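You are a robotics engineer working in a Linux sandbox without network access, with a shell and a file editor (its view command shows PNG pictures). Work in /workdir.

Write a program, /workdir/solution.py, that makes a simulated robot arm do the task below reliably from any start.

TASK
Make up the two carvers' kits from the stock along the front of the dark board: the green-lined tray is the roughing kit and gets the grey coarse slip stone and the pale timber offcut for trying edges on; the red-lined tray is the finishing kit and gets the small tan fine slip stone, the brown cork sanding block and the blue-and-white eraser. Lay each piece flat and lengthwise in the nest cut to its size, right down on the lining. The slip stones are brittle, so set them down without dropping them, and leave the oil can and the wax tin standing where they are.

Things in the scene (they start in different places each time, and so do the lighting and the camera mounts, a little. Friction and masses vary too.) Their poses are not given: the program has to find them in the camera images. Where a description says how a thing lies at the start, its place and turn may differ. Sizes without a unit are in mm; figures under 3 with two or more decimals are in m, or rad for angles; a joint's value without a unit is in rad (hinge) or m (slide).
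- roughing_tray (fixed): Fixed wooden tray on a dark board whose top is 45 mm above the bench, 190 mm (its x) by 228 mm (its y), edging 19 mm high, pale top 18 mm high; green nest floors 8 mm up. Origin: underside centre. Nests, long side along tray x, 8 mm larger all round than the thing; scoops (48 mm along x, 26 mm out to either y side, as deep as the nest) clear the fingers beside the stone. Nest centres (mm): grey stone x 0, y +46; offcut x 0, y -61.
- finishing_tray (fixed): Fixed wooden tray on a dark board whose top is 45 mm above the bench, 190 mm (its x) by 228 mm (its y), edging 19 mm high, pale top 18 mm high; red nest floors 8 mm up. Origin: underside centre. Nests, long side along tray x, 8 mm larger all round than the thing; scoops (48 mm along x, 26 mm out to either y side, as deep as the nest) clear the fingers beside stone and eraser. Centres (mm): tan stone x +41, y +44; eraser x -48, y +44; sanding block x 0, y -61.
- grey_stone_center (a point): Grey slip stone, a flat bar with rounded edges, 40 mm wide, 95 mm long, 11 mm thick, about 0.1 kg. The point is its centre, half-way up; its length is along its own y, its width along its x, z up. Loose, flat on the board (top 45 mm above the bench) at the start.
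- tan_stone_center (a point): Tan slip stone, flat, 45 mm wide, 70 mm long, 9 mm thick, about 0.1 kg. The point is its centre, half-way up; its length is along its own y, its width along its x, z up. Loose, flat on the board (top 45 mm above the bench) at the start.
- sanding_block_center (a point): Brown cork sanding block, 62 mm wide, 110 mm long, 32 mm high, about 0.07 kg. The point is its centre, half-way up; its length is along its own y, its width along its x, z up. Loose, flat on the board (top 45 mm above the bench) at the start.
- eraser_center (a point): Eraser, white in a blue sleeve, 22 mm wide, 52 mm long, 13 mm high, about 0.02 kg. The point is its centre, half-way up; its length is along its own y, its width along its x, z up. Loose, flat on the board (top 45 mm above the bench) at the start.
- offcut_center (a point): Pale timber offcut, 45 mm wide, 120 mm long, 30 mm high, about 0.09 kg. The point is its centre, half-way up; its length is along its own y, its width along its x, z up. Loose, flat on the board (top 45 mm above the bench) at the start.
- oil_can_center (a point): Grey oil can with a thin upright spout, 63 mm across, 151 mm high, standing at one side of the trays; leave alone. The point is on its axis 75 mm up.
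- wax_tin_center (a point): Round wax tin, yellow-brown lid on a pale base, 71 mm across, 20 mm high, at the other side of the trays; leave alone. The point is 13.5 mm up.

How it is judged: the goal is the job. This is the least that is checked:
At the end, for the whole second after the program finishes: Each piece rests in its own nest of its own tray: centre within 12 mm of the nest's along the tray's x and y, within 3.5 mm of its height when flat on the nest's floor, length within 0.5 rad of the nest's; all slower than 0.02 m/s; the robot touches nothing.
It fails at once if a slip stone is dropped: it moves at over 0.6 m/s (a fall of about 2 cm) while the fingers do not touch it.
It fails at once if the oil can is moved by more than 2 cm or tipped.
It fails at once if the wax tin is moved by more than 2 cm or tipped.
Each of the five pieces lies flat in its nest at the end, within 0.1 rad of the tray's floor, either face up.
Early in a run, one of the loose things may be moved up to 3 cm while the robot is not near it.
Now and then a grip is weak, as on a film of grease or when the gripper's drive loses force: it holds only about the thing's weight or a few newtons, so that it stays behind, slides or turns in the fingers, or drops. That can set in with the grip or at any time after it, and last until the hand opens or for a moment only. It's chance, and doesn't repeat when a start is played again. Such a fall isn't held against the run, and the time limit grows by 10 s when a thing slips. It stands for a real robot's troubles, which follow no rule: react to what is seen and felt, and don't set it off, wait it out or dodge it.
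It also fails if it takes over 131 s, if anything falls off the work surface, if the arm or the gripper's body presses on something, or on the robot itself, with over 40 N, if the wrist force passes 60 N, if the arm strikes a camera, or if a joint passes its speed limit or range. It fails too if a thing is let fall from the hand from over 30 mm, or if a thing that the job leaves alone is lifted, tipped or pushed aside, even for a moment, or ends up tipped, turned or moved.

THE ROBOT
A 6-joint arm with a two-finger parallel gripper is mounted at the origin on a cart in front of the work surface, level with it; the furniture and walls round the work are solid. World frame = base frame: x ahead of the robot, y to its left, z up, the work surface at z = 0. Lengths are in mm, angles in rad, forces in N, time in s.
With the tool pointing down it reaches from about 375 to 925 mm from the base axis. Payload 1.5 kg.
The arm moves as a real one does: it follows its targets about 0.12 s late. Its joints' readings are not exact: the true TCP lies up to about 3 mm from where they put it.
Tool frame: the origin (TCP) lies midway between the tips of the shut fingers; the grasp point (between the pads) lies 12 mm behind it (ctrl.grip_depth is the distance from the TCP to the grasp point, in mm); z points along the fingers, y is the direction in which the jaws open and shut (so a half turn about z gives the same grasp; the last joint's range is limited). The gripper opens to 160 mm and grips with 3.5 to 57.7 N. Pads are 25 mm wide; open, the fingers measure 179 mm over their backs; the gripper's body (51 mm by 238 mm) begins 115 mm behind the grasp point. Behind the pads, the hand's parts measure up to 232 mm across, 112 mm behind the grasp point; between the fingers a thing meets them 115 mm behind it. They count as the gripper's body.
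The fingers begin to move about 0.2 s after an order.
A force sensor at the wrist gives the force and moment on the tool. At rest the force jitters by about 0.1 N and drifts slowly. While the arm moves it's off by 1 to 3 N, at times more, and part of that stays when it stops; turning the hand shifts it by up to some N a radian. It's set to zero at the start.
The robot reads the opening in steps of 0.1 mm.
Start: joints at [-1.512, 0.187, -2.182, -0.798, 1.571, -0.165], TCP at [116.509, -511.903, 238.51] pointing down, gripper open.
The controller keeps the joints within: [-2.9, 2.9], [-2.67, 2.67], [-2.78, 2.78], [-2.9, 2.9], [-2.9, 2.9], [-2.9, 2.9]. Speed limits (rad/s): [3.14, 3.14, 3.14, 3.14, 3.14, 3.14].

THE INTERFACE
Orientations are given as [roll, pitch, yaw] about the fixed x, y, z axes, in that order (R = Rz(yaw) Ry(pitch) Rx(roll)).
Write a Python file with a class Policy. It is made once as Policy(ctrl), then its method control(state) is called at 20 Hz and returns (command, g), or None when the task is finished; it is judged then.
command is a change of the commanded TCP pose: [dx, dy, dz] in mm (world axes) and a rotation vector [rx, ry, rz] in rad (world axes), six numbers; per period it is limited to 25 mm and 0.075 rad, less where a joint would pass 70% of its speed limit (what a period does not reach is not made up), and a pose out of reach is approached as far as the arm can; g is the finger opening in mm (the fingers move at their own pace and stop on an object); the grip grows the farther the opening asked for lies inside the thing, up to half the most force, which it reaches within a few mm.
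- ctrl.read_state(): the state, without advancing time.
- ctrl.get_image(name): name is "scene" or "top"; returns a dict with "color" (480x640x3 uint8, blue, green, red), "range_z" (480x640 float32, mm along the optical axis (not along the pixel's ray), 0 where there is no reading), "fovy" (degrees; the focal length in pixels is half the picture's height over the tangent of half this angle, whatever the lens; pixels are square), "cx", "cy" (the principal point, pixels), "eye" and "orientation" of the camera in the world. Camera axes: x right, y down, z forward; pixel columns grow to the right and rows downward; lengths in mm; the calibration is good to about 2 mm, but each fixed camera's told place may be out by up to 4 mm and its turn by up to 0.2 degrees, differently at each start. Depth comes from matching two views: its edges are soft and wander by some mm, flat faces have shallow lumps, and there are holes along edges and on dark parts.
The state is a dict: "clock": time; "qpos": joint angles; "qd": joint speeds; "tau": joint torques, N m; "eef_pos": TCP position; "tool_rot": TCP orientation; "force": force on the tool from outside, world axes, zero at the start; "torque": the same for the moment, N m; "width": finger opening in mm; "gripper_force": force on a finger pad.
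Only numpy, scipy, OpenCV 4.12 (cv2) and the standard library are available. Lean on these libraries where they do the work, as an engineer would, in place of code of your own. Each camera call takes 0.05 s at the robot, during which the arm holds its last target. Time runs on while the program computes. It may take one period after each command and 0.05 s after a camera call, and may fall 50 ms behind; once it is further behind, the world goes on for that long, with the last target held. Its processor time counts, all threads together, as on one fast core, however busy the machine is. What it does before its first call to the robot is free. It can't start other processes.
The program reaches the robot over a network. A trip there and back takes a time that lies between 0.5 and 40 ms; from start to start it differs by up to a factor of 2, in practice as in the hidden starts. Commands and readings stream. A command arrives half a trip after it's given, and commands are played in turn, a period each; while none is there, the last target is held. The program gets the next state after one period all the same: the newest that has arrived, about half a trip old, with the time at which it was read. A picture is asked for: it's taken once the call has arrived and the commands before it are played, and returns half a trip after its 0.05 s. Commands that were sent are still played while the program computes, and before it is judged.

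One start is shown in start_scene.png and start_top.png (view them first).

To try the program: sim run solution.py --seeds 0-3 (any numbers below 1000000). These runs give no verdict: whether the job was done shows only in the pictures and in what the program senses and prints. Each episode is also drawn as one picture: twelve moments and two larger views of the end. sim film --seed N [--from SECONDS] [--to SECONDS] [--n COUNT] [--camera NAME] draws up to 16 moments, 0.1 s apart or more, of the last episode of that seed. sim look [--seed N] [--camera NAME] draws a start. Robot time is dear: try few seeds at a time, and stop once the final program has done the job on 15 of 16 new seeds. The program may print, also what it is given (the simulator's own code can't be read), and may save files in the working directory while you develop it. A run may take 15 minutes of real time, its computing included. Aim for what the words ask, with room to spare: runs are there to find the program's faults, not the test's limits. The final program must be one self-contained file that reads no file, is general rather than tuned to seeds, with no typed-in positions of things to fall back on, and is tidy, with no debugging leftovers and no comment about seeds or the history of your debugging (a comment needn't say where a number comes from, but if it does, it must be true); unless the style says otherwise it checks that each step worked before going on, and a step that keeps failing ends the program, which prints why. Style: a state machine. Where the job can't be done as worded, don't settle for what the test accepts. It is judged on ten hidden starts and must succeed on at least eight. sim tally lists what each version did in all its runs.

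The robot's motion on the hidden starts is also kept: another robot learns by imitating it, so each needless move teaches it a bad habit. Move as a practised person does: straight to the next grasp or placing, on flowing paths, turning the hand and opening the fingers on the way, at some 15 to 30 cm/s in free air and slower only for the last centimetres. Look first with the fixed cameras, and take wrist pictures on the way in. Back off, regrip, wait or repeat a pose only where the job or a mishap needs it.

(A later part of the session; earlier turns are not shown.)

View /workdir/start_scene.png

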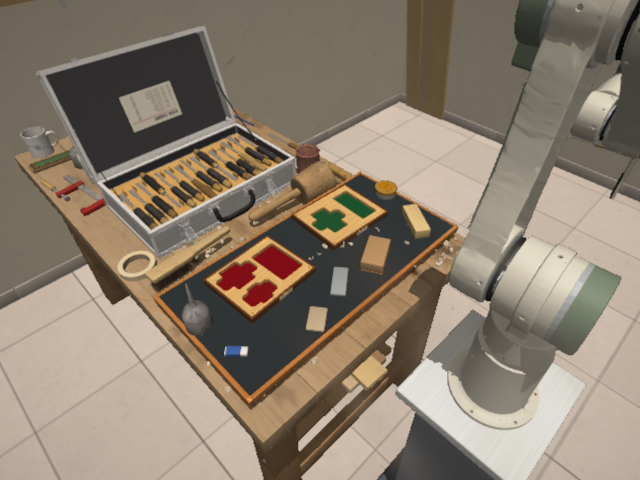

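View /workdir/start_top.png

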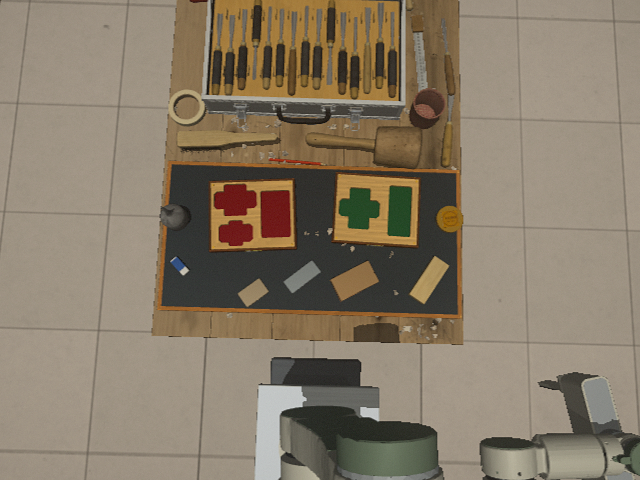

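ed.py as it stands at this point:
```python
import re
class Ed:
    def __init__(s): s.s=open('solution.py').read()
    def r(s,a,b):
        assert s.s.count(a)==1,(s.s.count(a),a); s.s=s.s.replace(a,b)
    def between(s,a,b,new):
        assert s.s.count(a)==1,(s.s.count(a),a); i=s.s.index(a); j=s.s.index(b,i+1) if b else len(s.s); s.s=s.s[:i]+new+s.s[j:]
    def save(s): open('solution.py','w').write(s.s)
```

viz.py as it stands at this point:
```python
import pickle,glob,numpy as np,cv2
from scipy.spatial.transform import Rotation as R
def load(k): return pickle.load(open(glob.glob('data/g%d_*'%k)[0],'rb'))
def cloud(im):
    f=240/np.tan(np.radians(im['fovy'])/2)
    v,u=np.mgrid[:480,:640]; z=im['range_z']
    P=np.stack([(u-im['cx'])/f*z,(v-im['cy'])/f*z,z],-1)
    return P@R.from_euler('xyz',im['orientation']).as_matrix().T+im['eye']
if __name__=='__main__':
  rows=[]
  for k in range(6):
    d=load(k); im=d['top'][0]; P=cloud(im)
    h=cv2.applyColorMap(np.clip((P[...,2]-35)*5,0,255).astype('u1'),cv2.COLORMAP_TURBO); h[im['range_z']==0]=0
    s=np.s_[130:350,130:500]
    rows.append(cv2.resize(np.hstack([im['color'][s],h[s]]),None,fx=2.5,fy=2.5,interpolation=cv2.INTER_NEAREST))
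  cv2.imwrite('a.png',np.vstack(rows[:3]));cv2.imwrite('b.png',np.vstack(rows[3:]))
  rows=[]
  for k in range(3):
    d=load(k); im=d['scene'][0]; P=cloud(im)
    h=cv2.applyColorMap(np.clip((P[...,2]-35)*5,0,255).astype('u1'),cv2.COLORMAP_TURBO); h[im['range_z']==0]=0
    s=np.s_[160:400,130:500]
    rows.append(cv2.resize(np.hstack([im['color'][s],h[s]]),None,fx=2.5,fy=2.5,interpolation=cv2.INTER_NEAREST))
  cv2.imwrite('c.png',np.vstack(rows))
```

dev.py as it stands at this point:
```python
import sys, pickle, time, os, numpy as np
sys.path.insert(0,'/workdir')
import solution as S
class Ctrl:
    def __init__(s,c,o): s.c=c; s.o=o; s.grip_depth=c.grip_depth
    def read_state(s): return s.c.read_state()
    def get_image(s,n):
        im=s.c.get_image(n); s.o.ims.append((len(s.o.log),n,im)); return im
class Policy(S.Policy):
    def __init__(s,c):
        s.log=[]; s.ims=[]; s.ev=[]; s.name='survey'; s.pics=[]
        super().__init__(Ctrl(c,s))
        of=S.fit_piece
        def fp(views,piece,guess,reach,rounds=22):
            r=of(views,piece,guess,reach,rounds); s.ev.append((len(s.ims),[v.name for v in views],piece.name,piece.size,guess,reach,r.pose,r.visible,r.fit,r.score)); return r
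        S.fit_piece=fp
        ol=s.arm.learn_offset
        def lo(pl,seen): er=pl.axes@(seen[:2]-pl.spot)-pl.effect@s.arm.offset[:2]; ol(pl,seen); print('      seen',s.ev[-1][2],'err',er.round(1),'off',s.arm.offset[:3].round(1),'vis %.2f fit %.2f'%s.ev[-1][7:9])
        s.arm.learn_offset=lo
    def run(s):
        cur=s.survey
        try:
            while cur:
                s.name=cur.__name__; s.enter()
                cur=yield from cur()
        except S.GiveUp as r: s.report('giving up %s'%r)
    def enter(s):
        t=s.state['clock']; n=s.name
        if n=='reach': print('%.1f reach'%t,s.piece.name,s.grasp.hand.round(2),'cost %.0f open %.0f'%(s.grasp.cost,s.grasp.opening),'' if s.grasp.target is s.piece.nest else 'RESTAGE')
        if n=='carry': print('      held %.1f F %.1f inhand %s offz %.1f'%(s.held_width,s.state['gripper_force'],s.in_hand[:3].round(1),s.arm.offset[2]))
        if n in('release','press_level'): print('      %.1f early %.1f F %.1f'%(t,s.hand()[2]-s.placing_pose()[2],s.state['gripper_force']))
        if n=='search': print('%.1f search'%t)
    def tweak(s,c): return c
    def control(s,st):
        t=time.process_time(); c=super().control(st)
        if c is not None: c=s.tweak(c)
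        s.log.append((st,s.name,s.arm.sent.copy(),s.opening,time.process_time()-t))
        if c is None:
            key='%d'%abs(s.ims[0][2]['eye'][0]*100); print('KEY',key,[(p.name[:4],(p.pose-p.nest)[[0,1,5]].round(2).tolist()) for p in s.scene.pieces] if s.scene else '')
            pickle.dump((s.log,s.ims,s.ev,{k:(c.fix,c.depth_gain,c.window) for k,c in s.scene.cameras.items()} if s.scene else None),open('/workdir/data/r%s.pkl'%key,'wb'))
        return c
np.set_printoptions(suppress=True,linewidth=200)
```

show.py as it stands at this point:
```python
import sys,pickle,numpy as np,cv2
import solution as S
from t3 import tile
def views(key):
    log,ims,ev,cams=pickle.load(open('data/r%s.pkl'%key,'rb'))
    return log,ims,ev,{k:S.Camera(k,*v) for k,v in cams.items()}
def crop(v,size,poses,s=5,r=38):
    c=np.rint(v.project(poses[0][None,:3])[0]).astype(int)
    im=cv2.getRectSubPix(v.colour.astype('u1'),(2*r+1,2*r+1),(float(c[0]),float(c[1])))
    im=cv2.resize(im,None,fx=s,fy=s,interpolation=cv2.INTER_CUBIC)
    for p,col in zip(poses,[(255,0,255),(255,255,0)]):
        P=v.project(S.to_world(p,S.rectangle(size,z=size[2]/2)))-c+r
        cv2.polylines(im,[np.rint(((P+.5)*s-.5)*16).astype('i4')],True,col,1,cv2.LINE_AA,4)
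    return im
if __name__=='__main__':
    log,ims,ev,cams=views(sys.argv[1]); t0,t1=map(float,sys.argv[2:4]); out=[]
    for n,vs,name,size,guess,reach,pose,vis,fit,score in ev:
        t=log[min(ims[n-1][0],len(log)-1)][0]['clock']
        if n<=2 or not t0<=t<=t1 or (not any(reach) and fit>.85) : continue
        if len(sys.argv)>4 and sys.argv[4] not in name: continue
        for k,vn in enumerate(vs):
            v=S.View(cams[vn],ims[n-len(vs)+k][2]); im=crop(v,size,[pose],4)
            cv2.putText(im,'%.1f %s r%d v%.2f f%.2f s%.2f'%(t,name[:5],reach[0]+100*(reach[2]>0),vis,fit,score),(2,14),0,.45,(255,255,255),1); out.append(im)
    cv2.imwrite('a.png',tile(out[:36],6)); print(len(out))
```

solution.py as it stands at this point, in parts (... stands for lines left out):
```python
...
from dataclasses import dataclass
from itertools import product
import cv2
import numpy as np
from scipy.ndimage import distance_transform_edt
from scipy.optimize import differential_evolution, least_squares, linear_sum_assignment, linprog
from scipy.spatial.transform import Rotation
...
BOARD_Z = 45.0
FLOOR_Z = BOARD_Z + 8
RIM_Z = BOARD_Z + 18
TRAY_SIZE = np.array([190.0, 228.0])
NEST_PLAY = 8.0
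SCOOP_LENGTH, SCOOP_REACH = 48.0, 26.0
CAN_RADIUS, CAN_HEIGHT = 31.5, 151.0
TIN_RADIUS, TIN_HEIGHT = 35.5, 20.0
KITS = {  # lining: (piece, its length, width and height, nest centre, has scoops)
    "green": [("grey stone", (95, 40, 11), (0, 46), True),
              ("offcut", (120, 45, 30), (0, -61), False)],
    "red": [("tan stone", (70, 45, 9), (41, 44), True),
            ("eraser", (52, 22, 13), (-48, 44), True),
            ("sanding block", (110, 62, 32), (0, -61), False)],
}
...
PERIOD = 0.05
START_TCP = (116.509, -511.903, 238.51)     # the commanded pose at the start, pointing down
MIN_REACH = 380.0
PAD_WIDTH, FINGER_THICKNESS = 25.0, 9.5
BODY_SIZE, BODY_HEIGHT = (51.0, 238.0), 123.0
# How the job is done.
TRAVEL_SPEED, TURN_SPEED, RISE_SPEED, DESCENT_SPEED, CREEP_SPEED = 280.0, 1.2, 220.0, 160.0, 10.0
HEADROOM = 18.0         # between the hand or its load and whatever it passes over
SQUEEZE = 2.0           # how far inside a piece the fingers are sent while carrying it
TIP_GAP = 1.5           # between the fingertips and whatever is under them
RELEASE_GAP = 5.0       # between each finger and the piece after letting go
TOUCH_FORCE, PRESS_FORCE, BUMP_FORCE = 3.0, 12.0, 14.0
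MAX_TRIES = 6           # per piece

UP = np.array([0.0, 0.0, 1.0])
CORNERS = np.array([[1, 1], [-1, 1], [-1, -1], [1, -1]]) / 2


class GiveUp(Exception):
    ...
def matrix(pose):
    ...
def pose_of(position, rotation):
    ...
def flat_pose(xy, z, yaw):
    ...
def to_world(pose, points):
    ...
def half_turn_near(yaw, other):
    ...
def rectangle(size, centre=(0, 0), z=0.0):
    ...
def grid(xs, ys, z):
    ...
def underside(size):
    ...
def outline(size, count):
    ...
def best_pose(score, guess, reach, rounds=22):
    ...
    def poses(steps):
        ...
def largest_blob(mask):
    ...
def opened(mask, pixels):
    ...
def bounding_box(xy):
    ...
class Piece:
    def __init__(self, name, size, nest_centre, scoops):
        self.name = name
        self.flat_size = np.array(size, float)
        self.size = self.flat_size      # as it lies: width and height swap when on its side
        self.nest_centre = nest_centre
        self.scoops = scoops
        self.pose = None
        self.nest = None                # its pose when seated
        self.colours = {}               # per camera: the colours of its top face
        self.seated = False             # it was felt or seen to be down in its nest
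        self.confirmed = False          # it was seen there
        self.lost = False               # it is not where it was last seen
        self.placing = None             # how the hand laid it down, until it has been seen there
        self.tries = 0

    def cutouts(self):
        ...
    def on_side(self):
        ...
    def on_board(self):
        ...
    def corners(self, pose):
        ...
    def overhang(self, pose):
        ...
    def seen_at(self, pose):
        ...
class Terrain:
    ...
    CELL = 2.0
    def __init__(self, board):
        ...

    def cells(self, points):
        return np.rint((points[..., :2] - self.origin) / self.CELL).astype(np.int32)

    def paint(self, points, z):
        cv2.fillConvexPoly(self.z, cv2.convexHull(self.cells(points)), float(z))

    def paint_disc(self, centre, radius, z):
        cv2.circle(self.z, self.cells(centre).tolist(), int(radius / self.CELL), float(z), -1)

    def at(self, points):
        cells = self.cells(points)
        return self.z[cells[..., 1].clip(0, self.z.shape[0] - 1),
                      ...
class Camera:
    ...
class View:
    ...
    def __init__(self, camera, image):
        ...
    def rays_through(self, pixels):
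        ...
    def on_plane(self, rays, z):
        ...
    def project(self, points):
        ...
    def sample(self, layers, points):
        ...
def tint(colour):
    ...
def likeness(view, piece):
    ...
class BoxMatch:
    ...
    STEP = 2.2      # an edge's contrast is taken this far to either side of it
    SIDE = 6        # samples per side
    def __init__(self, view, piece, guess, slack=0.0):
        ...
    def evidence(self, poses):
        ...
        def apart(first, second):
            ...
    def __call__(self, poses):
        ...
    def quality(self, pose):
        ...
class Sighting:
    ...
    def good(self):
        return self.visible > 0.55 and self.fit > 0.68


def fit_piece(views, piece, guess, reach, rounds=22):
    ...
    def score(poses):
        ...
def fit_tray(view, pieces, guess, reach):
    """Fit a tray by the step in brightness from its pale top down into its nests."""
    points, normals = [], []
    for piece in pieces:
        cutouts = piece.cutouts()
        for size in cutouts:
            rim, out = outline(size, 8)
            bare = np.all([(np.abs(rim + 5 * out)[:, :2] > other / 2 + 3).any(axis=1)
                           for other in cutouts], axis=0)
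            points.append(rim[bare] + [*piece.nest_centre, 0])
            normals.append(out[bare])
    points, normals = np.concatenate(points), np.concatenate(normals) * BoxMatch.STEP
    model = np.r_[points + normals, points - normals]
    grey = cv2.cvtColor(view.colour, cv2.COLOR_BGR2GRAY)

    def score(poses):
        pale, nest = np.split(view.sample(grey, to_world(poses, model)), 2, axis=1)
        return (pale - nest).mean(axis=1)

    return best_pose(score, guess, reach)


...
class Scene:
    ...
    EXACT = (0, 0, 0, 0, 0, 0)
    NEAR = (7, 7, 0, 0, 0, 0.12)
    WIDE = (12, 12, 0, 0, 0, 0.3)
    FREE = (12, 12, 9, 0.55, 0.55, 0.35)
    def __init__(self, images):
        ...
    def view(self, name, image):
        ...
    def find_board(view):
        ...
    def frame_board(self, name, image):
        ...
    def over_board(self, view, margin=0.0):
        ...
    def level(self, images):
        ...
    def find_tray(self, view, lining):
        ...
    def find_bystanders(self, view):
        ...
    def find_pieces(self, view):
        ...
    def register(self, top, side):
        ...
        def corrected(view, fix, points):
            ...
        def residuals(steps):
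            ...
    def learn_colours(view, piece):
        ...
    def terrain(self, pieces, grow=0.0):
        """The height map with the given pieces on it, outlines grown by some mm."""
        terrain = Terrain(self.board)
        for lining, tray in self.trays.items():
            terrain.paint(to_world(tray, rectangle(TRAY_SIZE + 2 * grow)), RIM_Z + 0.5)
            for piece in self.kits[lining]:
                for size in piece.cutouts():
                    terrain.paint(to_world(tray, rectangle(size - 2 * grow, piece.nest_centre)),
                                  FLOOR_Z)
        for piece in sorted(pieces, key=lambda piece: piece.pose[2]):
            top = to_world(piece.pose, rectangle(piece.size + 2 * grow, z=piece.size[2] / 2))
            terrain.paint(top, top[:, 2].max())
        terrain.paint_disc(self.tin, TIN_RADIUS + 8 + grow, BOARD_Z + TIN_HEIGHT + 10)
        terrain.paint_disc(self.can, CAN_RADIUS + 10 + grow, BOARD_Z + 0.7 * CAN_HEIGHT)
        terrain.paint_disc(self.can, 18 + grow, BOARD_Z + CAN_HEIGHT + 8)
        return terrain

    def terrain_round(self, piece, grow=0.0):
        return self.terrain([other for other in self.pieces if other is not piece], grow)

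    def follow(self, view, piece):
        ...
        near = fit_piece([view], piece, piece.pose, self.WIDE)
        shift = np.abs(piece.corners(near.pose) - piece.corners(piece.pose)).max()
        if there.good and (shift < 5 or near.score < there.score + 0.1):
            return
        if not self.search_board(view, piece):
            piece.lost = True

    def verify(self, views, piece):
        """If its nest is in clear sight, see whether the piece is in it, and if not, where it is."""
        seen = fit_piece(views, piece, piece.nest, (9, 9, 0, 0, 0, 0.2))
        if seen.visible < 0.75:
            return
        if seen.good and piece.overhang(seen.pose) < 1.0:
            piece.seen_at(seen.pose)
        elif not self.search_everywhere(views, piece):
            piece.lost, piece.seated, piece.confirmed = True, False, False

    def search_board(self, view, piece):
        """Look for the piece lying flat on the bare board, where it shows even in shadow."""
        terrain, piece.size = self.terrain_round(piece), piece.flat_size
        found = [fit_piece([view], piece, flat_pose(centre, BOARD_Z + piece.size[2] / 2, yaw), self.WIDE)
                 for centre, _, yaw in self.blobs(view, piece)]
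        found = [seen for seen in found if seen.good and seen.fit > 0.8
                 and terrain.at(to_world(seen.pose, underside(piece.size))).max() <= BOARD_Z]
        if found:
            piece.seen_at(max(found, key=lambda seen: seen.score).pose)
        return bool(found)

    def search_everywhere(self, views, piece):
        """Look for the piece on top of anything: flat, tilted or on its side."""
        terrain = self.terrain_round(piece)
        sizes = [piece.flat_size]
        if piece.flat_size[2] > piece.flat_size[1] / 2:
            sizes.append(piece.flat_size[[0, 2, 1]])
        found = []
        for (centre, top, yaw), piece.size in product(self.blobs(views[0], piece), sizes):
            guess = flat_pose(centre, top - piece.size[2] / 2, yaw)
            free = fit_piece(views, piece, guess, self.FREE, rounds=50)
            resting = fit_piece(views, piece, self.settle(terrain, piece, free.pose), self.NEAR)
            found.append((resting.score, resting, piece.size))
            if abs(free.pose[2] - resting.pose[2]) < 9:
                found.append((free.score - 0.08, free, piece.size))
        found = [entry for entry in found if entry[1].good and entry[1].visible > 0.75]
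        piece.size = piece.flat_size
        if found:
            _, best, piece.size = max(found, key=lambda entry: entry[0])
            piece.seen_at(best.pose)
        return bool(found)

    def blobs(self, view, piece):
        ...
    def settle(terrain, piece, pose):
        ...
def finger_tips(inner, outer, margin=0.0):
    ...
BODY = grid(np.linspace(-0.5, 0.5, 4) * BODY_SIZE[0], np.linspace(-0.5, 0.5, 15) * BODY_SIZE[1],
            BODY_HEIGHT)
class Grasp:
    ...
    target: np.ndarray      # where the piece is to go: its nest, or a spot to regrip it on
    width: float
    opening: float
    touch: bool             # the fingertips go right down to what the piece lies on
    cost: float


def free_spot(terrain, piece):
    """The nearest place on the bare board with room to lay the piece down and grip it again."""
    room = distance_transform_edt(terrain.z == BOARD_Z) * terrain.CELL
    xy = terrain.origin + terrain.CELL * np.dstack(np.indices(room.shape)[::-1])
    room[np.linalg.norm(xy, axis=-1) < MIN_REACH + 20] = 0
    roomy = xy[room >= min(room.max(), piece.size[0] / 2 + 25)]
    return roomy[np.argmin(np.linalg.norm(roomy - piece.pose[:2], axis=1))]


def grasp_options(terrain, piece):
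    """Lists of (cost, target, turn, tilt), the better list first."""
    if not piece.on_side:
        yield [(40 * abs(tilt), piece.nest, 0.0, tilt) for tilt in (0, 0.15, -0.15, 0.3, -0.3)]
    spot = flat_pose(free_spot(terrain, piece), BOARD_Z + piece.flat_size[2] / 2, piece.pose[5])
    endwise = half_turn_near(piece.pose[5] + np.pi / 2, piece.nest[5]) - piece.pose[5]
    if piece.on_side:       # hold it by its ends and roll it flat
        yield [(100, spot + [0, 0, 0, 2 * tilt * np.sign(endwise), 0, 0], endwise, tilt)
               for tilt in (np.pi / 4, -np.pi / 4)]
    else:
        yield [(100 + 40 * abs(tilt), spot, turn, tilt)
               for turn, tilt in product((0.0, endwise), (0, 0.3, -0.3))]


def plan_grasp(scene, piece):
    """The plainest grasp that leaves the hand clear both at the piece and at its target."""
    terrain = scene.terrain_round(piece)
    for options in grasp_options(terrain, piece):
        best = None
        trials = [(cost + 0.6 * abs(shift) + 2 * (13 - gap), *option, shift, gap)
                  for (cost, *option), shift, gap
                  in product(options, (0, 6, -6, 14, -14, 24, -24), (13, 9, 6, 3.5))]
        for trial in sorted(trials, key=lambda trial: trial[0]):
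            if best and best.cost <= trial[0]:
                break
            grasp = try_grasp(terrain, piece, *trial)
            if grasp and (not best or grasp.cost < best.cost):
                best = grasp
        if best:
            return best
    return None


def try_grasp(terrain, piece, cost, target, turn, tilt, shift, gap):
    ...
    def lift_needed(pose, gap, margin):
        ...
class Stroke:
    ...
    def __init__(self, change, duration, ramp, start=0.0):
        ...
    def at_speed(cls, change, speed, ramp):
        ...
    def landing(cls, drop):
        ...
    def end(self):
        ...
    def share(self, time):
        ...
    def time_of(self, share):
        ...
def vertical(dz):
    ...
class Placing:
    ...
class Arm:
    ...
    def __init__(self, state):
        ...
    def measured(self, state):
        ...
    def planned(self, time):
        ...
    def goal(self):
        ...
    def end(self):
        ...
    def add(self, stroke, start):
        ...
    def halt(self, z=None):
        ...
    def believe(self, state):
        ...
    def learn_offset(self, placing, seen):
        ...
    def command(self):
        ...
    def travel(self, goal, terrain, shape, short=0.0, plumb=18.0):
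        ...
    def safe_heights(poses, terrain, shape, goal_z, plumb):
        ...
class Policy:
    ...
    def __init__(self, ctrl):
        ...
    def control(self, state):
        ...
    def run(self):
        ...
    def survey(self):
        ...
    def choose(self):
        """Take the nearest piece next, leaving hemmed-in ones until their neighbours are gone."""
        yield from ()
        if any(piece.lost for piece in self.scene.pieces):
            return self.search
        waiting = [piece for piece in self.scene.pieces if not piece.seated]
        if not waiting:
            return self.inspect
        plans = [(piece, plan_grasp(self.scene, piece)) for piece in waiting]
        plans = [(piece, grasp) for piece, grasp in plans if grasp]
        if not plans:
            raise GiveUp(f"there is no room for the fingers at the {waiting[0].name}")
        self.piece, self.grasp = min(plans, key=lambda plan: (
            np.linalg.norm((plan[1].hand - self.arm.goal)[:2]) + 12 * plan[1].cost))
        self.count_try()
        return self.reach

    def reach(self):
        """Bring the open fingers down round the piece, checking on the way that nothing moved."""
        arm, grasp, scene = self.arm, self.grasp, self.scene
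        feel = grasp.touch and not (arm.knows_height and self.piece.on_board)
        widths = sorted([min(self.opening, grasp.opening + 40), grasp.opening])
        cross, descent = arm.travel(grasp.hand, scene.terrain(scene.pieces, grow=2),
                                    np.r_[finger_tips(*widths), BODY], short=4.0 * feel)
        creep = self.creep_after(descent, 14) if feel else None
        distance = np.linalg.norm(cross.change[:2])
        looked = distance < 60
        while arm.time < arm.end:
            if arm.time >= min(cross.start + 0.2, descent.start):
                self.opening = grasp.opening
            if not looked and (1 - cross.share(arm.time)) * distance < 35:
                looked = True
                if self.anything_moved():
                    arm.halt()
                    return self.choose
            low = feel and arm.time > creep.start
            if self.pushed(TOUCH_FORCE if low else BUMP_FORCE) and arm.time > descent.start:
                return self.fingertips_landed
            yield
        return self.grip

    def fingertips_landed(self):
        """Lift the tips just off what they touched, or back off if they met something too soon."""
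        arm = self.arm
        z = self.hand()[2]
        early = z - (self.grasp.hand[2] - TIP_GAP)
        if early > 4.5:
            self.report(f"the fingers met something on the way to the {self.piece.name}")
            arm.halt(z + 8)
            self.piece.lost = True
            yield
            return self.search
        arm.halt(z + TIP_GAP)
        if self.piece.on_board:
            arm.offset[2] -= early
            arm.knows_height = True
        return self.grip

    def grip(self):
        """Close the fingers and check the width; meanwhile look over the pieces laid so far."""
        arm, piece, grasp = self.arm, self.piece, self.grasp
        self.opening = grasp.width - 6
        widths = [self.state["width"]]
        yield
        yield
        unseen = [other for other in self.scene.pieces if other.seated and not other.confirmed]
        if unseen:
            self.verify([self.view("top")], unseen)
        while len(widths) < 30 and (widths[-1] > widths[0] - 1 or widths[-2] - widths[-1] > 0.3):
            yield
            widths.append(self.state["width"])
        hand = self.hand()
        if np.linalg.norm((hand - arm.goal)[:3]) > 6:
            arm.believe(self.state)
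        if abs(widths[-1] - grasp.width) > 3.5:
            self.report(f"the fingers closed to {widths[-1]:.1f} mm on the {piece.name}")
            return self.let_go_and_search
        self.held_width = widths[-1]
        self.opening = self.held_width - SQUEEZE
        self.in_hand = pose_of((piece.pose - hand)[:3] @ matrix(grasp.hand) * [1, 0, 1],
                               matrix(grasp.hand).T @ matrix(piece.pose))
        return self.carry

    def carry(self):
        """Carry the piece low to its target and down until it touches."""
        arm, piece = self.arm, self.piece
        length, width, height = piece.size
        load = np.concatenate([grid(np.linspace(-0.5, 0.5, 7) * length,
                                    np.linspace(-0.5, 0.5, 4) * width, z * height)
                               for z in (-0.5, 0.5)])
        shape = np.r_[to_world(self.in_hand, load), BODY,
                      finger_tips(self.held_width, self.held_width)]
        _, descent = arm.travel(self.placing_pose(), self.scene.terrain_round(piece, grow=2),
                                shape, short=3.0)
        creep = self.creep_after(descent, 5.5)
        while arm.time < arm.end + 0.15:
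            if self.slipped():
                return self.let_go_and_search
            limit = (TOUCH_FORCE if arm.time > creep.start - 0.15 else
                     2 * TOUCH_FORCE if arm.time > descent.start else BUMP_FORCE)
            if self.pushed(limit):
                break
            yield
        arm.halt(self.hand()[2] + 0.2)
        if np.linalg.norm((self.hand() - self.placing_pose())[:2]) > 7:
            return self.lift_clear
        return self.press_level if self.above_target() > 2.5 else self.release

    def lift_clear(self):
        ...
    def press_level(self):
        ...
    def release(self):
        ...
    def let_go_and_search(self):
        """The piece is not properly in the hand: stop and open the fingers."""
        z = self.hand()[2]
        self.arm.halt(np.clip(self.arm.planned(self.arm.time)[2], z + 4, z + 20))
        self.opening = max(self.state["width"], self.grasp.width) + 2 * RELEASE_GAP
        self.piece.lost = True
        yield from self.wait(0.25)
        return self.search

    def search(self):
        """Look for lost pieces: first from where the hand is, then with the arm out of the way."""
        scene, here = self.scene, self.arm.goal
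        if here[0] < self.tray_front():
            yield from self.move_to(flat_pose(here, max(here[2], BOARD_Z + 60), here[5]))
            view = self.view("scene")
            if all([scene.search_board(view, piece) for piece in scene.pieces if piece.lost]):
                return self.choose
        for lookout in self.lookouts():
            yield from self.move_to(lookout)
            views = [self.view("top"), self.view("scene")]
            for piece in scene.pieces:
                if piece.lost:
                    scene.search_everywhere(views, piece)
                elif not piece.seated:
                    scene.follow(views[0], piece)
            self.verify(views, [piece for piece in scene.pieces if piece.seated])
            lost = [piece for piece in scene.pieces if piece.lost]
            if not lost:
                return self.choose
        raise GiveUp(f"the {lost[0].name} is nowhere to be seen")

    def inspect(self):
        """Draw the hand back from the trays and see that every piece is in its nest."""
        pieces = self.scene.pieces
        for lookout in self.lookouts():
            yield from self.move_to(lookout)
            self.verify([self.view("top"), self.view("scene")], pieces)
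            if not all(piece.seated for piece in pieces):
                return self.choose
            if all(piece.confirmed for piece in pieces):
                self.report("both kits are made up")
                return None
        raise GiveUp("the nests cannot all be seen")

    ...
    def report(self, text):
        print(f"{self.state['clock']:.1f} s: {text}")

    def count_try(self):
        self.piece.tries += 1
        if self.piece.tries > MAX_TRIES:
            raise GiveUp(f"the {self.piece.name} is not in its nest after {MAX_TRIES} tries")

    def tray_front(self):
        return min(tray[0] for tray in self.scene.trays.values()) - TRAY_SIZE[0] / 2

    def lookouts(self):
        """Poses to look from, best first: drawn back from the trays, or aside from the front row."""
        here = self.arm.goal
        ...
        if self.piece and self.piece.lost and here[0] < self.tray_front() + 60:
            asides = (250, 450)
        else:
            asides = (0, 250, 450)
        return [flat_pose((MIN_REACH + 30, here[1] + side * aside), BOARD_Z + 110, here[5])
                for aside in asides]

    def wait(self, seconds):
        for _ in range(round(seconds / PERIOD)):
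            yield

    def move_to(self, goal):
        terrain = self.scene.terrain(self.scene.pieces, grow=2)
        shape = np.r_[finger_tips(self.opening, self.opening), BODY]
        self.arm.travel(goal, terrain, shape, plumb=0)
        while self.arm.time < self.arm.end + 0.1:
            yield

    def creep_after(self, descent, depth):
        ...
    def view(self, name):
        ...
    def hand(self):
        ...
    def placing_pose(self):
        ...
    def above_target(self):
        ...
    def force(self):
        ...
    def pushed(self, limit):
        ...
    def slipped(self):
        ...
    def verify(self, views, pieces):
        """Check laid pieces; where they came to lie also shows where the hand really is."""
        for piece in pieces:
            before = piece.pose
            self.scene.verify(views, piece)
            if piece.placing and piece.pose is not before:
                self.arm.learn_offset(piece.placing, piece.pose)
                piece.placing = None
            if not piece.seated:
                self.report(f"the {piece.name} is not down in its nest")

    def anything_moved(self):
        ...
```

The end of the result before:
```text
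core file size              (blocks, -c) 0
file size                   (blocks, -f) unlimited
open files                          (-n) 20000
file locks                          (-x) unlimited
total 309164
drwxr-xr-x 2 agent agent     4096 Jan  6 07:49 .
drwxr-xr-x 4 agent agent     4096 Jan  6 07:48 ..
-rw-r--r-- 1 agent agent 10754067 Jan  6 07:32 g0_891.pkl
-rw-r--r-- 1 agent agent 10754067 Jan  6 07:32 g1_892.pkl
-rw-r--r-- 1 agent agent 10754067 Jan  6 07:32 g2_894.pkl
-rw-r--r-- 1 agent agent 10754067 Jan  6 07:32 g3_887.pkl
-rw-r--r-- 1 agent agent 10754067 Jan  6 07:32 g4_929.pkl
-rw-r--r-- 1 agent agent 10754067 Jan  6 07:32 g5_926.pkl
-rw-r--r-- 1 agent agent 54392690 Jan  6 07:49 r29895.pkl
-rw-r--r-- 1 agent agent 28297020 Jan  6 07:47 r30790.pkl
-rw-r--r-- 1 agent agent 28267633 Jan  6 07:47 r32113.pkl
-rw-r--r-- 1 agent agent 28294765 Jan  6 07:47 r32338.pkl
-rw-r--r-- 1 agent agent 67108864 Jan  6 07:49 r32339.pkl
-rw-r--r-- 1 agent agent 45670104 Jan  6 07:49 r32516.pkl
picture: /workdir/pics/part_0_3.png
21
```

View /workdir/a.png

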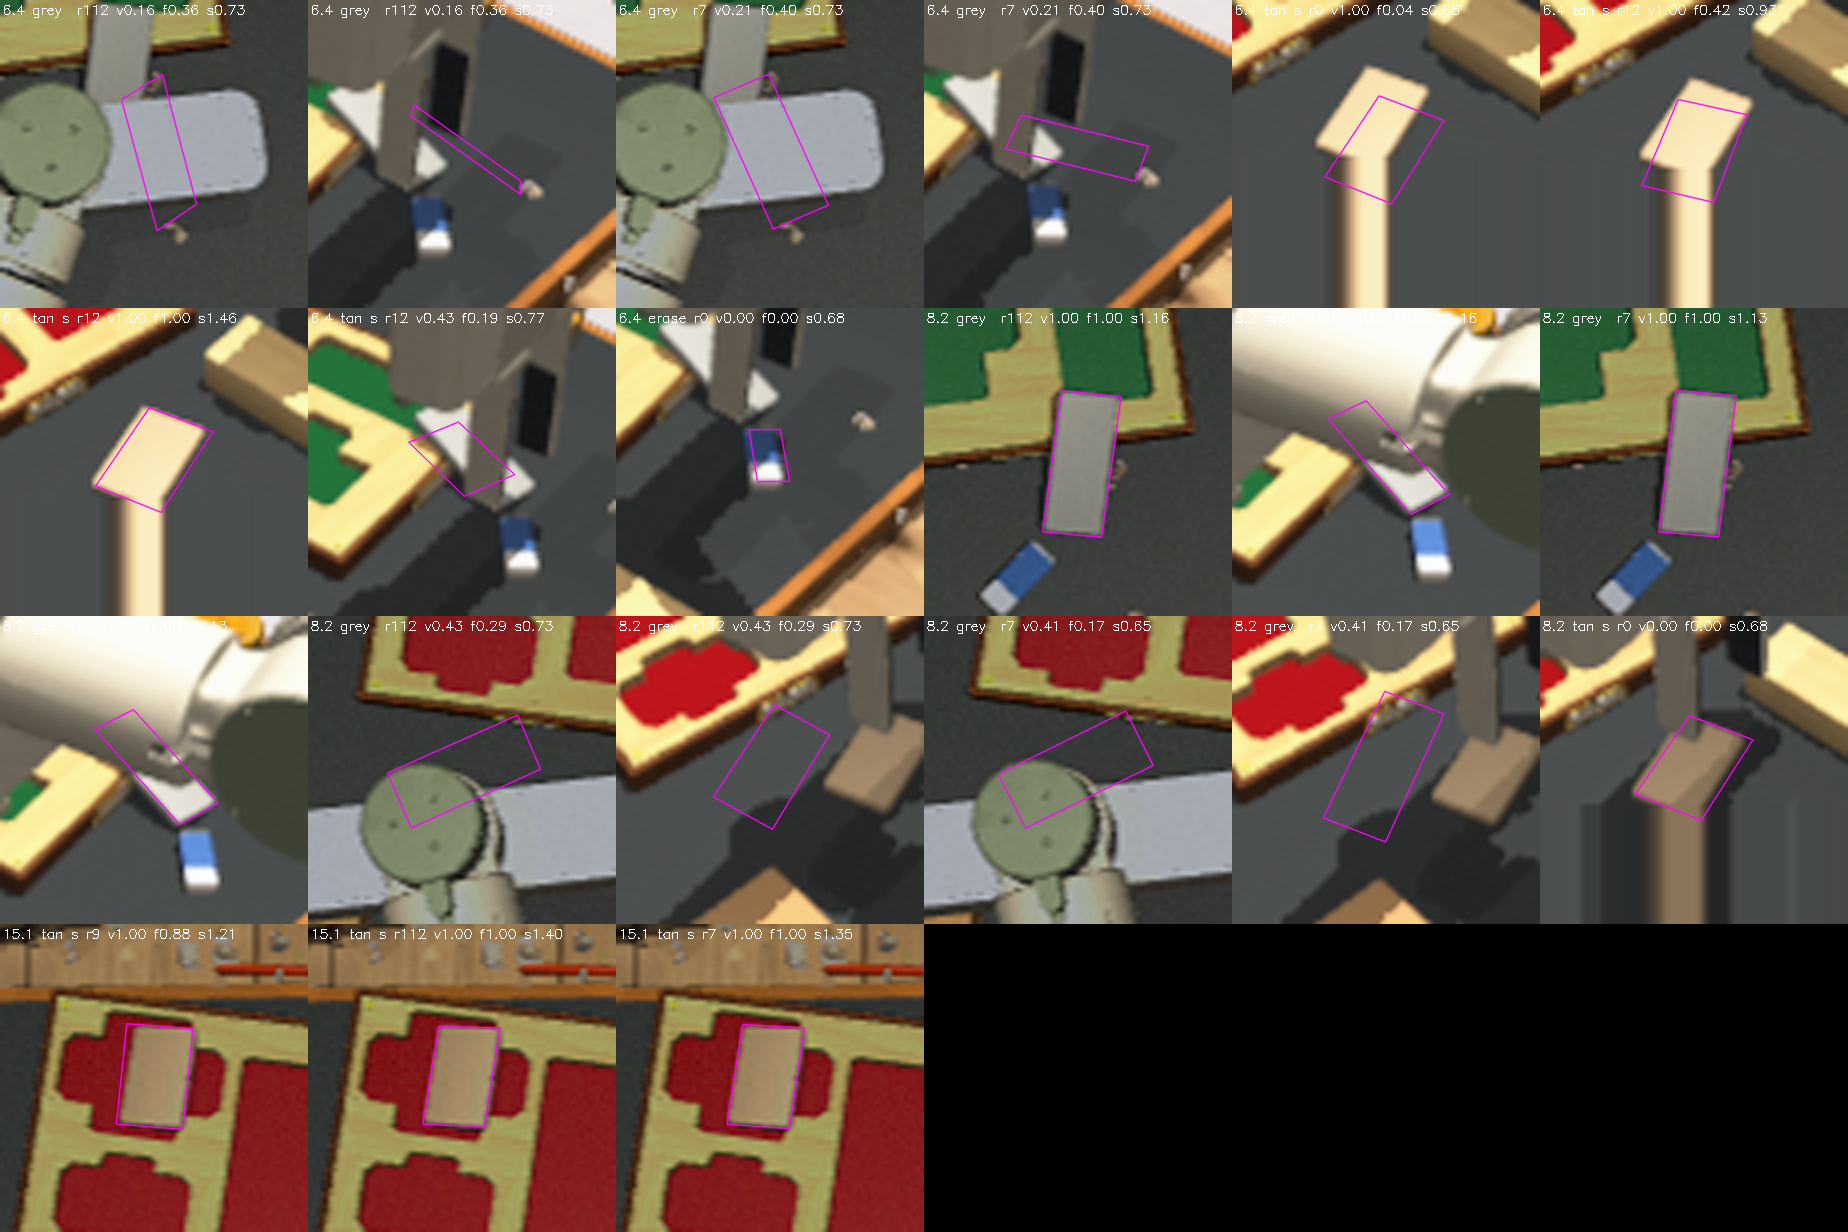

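```bash
cd /workdir; python3 - <<'E'
from show import *
np.set_printoptions(precision=2,suppress=True,linewidth=200)
log,ims,ev,cams=views('29895')
for n,vs,name,size,guess,reach,pose,vis,fit,score in ev:
    t=log[min(ims[n-1][0],len(log)-1)][0]['clock']
    if t>8 and any(reach) and reach[0]!=9: print('%.1f'%t,name,vs,size,guess,reach[:3],pose,'%.2f %.2f %.2f'%(vis,fit,score))
E
```

```text
8.2 grey stone ['top', 'scene'] [95. 40. 11.] [ 509.66 -150.81   66.29    0.      0.     -0.18] (12, 12, 9) [ 501.51 -151.08   63.05    0.12   -0.32   -0.14] 1.00 1.00 1.16
8.2 grey stone ['top', 'scene'] [95. 40. 11.] [ 501.51 -151.08   65.96    0.08   -0.32   -0.14] (7, 7, 0) [ 501.35 -150.63   65.96    0.08   -0.32   -0.12] 1.00 1.00 1.13
8.2 grey stone ['top', 'scene'] [95. 40. 11.] [482.59 234.18  55.32   0.     0.    -1.45] (12, 12, 9) [494.57 222.66  46.39   0.33   0.2   -1.12] 0.43 0.29 0.73
8.2 grey stone ['top', 'scene'] [95. 40. 11.] [494.57 222.66  60.04   0.19  -0.14  -1.12] (7, 7, 0) [490.96 219.71  60.04   0.19  -0.14  -1.15] 0.41 0.17 0.65
15.1 tan stone ['top'] [70. 45.  9.] [664.4  191.07  59.27   0.     0.    -0.14] (12, 12, 9) [664.24 191.33  59.84  -0.29   0.06  -0.15] 1.00 1.00 1.40
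15.1 tan stone ['top'] [70. 45.  9.] [664.24 191.33  62.6   -0.26   0.    -0.15] (7, 7, 0) [663.74 190.83  62.6   -0.26   0.    -0.15] 1.00 1.00 1.35
18.7 offcut ['top', 'scene'] [120.  45.  30.] [ 594.59 -148.67   82.08    0.      0.      0.05] (12, 12, 9) [ 595.47 -151.82   84.22   -0.07    0.13    0.02] 1.00 0.88 1.31
18.7 offcut ['top', 'scene'] [120.  45.  30.] [ 595.47 -151.82   86.94    0.06    0.31    0.02] (7, 7, 0) [ 597.21 -148.73   86.94    0.06    0.31    0.02] 1.00 0.53 1.02
18.7 offcut ['top', 'scene'] [120.  30.  45.] [ 594.59 -148.67   74.58    0.      0.      0.05] (12, 12, 9) [ 594.78 -146.39   76.71   -0.12    0.13    0.05] 1.00 0.65 1.13
18.7 offcut ['top', 'scene'] [120.  30.  45.] [ 594.78 -146.39   93.11   -0.      0.31    0.05] (7, 7, 0) [ 591.2  -141.22   93.11   -0.      0.31    0.  ] 1.00 0.27 0.80
19.6 eraser ['scene'] [52. 22. 13.] [ 427.09 -109.09   51.5     0.      0.     -0.79] (12, 12, 0) [ 425.4  -107.14   51.5     0.      0.     -0.77] 1.00 0.88 1.15
46.3 tan stone ['top', 'scene'] [70. 45.  9.] [672.38 336.46  48.36   0.     0.    -0.18] (12, 12, 9) [673.54 336.    49.89   0.02   0.05  -0.15] 1.00 1.00 1.37
46.3 tan stone ['top', 'scene'] [70. 45.  9.] [673.54 336.    49.5    0.     0.    -0.15] (7, 7, 0) [673.29 335.98  49.5    0.     0.    -0.15] 1.00 1.00 1.35
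```

```bash
cd /workdir; python3 - <<'E'
from ed import Ed
e=Ed()
# terrain: sloping faces, lost pieces
e.r('''    def paint_disc(''','''    def paint_face(self, corners):
        """Raise the map to a flat face, which may slope."""
        cells = self.cells(corners).clip(0, np.array(self.z.shape[::-1]) - 1)
        low, high = cells.min(axis=0), cells.max(axis=0) + 1
        patch = self.z[low[1]:high[1], low[0]:high[0]]
        inside = cv2.fillConvexPoly(np.zeros(patch.shape, np.uint8), cells - low, 1)
        plane = np.linalg.lstsq(np.c_[cells - low, np.ones(4)], corners[:, 2], rcond=None)[0]
        rows, columns = np.indices(patch.shape)
        patch[:] = np.maximum(patch, inside * (plane[0] * columns + plane[1] * rows + plane[2]))

    def paint_disc(''')
e.between("        for piece in sorted(pieces, key","        terrain.paint_disc(self.tin",'''        for piece in pieces:
            terrain.paint_face(to_world(piece.pose,
                                        rectangle(piece.size + 2 * grow, z=piece.size[2] / 2)))
''')
e.r('''        return self.terrain([other for other in self.pieces if other is not piece], grow)
''','''        others = [other for other in self.pieces if other is not piece and not other.lost]
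        return self.terrain(others, grow)

    def obstacles(self, held=None):
        """The terrain to steer by: a little too large, and high wherever a lost piece may be."""
        terrain = self.terrain_round(held, grow=2)
        for piece in self.pieces:
            if piece.lost:
                terrain.paint_face(rectangle(piece.size[[0, 0]] + 60, piece.pose[:2], BOARD_Z + 55))
        return terrain

    def covered(self, piece, pose):
        """Does another piece lie on it, or in its way, if it is in this pose?"""
        others = [other for other in self.pieces
                  if other is not piece and not other.lost and other.pose[2] > pose[2] - 12]
        points = to_world(pose, underside(piece.size - [4, 4, 0]))
        for other in others:
            local = (points - other.pose[:3]) @ matrix(other.pose)
            under = np.all(np.abs(local[:, :2]) < other.size[:2] / 2, axis=1)
            if under.any() and (pose is not piece.pose or local[under, 2].mean() < -other.size[2] / 2):
                return True
        return False
''')
e.between("    def verify(self, views, piece):\n","    def search_board(",'''    def verify(self, views, piece):
        """If its nest is in clear sight, see whether the piece is in it, and if not, where it is."""
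        if self.covered(piece, piece.pose):
            return
        seen = fit_piece(views[:1], piece, piece.nest, (9, 9, 0, 0, 0, 0.2))
        if seen.visible < 0.75:
            return
        if seen.good and piece.overhang(seen.pose) < 0.5:
            piece.seen_at(seen.pose)
        elif not self.search_everywhere(views, piece):
            piece.confirmed = False

''')
e.r('''    def search_everywhere(self, views, piece):''','''    def search_everywhere(self, views, piece, least_fit=GOOD_FIT):''')
e.r('''        found = []
        for (centre, top, yaw), piece.size in product(self.blobs(views[0], piece), sizes):
''','''        blobs = []
        for blob in (blob for view in views for blob in self.blobs(view, piece)):
            if all(np.linalg.norm(blob[0] - other[0]) > 8 for other in blobs):
                blobs.append(blob)
        found = []
        for (centre, top, yaw), piece.size in product(blobs, sizes):
''')
e.r('''            free = fit_piece(views, piece, guess, self.FREE, rounds=50)
''','''            if fit_piece(views, piece, guess, self.EXACT).visible < 0.6:
                continue
            free = fit_piece(views, piece, guess, self.FREE, rounds=50)
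''')
e.r("if entry[1].good and entry[1].visible > 0.75]","if entry[1].fit > least_fit and entry[1].visible > 0.75]")
e.r("self.fit > 0.68","self.fit > GOOD_FIT")
e.r("MAX_TRIES = 6 ","GOOD_FIT = 0.68         # how well a piece must match a picture to count as seen\nMAX_TRIES = 6 ")
e.r('''        self.tries = 0
''','''        self.tries = 0
        self.misses = 0                 # grips in a row that did not close on it
''')
e.r("def free_spot(terrain, piece):","def free_spot(scene, terrain, piece):")
e.r('''MIN_REACH + 20] = 0
''','''MIN_REACH + 20] = 0
    for bystander in (scene.can, scene.tin):
        room[np.linalg.norm(xy - bystander, axis=-1) < BODY_SIZE[1] / 2 + 50] = 0
''')
e.between("def grasp_options(","def plan_grasp(",'''def grasp_options(scene, terrain, piece):
    """Lists of (cost, target, turn, tilt), the better list first."""
    tilts = (0, 0.15, -0.15, 0.3, -0.3)
    across = piece.misses not in (2, 3)         # after two misses, try it by its ends
    if across and not piece.on_side and not scene.covered(piece, piece.nest):
        yield [(40 * abs(tilt), piece.nest, 0.0, tilt) for tilt in tilts]
    spot = flat_pose(free_spot(scene, terrain, piece), BOARD_Z + piece.flat_size[2] / 2, piece.pose[5])
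    endwise = half_turn_near(piece.pose[5] + np.pi / 2, piece.nest[5]) - piece.pose[5]
    if piece.on_side:                           # hold it by its ends and roll it flat
        yield [(100, spot + [0, 0, 0, 2 * tilt * np.sign(endwise), 0, 0], endwise, tilt)
               for tilt in (np.pi / 4, -np.pi / 4)]
    elif not piece.on_board or not scene.covered(piece, piece.nest):
        yield [(100 + 40 * abs(tilt) + 50 * (turn == 0 and not across), spot, turn, tilt)
               for turn, tilt in product((0.0, endwise), tilts)]


''')
e.r('''    terrain = scene.terrain_round(piece)
    for options in grasp_options(terrain, piece):''','''    if scene.covered(piece, piece.pose):
        return None
    terrain = scene.terrain_round(piece)
    for options in grasp_options(scene, terrain, piece):''')
e.r('''"""Take the nearest piece next, leaving hemmed-in ones until their neighbours are gone."""''','''"""Take a piece already begun, or else the nearest; hemmed-in ones wait for more room."""''')
e.r("+ 12 * plan[1].cost))","+ 12 * plan[1].cost\n            - 2000 * (plan[0].tries > 0)))")
e.r("feel = grasp.touch and not (arm.knows_height and self.piece.on_board)","feel = grasp.touch and self.piece.on_board and not arm.knows_height")
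e.r("scene.terrain(scene.pieces, grow=2),\n","scene.obstacles(),\n")
e.r("self.creep_after(descent, 14)","self.creep_after(descent, 11)")
e.r('''        if self.piece.on_board:
            arm.offset[2] -= early''','''        if self.piece.on_board and not arm.knows_height:
            arm.offset[2] -= early''')
e.r('''mm on the {piece.name}")
            return self.let_go_and_search
''','''mm on the {piece.name}")
            piece.misses += 1
            return self.let_go_and_search
        piece.misses = 0
''')
e.r("self.scene.terrain_round(piece, grow=2),\n                                shape","self.scene.obstacles(piece), shape")
e.r('''        self.piece.lost = True
        yield from self.wait(0.25)''','''        self.piece.lost = True
        self.piece.pose = np.r_[self.hand()[:2], self.piece.pose[2:]]
        yield from self.wait(0.25)''')
e.between("    def search(self):","    def inspect(self):",'''    def search(self):
        """Look for lost pieces: first from where the hand is, then with the arm out of the way."""
        scene, here = self.scene, self.arm.goal
        lost = [piece for piece in scene.pieces if piece.lost]
        if all(scene.terrain([], grow=15).at(piece.pose) <= BOARD_Z for piece in lost):
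            yield from self.move_to(flat_pose(here, max(here[2], BOARD_Z + 60), here[5]))
            view = self.view("scene")
            if all([scene.search_board(view, piece) for piece in lost]):
                return self.choose
        for lookout, least_fit in zip(self.lookouts(lost[0].pose), (GOOD_FIT, 0.6, 0.5)):
            yield from self.move_to(lookout)
            views = [self.view("top"), self.view("scene")]
            for piece in scene.pieces:
                if piece.lost:
                    scene.search_everywhere(views, piece, least_fit)
            for piece in scene.pieces:
                if piece.on_board and not piece.lost:
                    scene.follow(views[0], piece)
            self.verify(views, [piece for piece in scene.pieces if piece.seated])
            lost = [piece for piece in scene.pieces if piece.lost]
            if not lost:
                return self.choose
        raise GiveUp(f"the {lost[0].name} is nowhere to be seen")

''')
e.r("        for lookout in self.lookouts():\n            yield from self.move_to(lookout)\n            self.verify([","        for lookout in self.lookouts(self.arm.goal):\n            yield from self.move_to(lookout)\n            self.verify([")
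e.r('raise GiveUp("the nests cannot all be seen")','''unseen = [piece.name for piece in pieces if not piece.confirmed]
        raise GiveUp(f"the {unseen[0]} was laid in its nest but cannot be seen there")''')
e.between("    def tray_front(self):","    def wait(self",'''    def lookouts(self, place):
        """Poses that leave a place in the top camera's sight: drawn back from it, or well aside."""
        x = MIN_REACH + 30
        side = -1 if place[1] > self.scene.board[:, 1].mean() else 1
        asides = (0, 250, 420) if place[0] > x + 150 else (240, 340, 440)
        yaw = self.piece.nest[5] if self.piece else 0.0
        return [flat_pose((x, place[1] + side * aside), BOARD_Z + 100, yaw) for aside in asides]

''')
e.r('''        terrain = self.scene.terrain(self.scene.pieces, grow=2)
''','')
e.r("self.arm.travel(goal, terrain, shape, plumb=0)","self.arm.travel(goal, self.scene.obstacles(), shape, plumb=0)")
e.save()
for f in('dev.py','dev3.py'):
    s=open(f).read()
    s=s.replace("s.o.ims.append((len(s.o.log),n,im))","s.o.ims.append((len(s.o.log),n,dict(im,range_z=im['range_z'].astype('f2')))) if len(s.o.ims)<38 else s.o.ims.append(s.o.ims[-1])")
    open(f,'w').write(s)
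s=open('show.py').read()
s=s.replace("v=S.View(cams[vn],ims[n-len(vs)+k][2])","v=S.View(cams[vn],[i for i in ims[:n] if i[1]==vn][-1][2])")
s=s.replace("    return log,ims,ev,{","    ims=[(a,b,dict(c,range_z=c['range_z'].astype('f4'))) for a,b,c in ims]\n    return log,ims,ev,{")
open('show.py','w').write(s)
E
cat > mc.py <<'E'
from viz import load; from solution import *; import time, collections
np.set_printoptions(precision=2,suppress=True,linewidth=200)
rng=np.random.default_rng(0); C=collections.Counter(); bad=[]; ts=[]
for k in range(6):
    d=load(k); S=Scene({c:d[c][0] for c in('top','scene')}); home=[p.pose.copy() for p in S.pieces]
    for it in range(70):
        i=rng.integers(5)
        for j,p in enumerate(S.pieces): p.size=p.flat_size; p.seen_at(p.nest.copy() if rng.random()<.5 and j!=i else home[j].copy())
        p=S.pieces[i]; u=min(1,rng.uniform(0,1.2)); pose=home[i]+(p.nest-home[i])*u+rng.normal(0,1,6)*[6,6,0,0,0,.1]
        T=S.terrain_round(p)
        for _ in range(2): pose=S.settle(T,p,pose)
        if np.abs(pose[3:5]).max()>.6: C['steep']+=1; continue
        p.seen_at(pose)
        if p.seated: C['seated']+=1; continue
        t=time.process_time(); g=plan_grasp(S,p); ts.append(time.process_time()-t)
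        r='none' if g is None else 'direct' if g.target is p.nest else 'restage'; C[r]+=1
        if g is None: bad.append((k,p.name,(pose-p.nest),S.covered(p,p.pose)))
print(C,max(ts))
for b in bad: print(*b)
E
python3 mc.py
```

```text
Counter({'direct': 370, 'seated': 34, 'restage': 10, 'steep': 5, 'none': 1}) 0.06828007400000002
4 eraser [ -77.56 -169.16   -8.      0.      0.     -0.28] False
```

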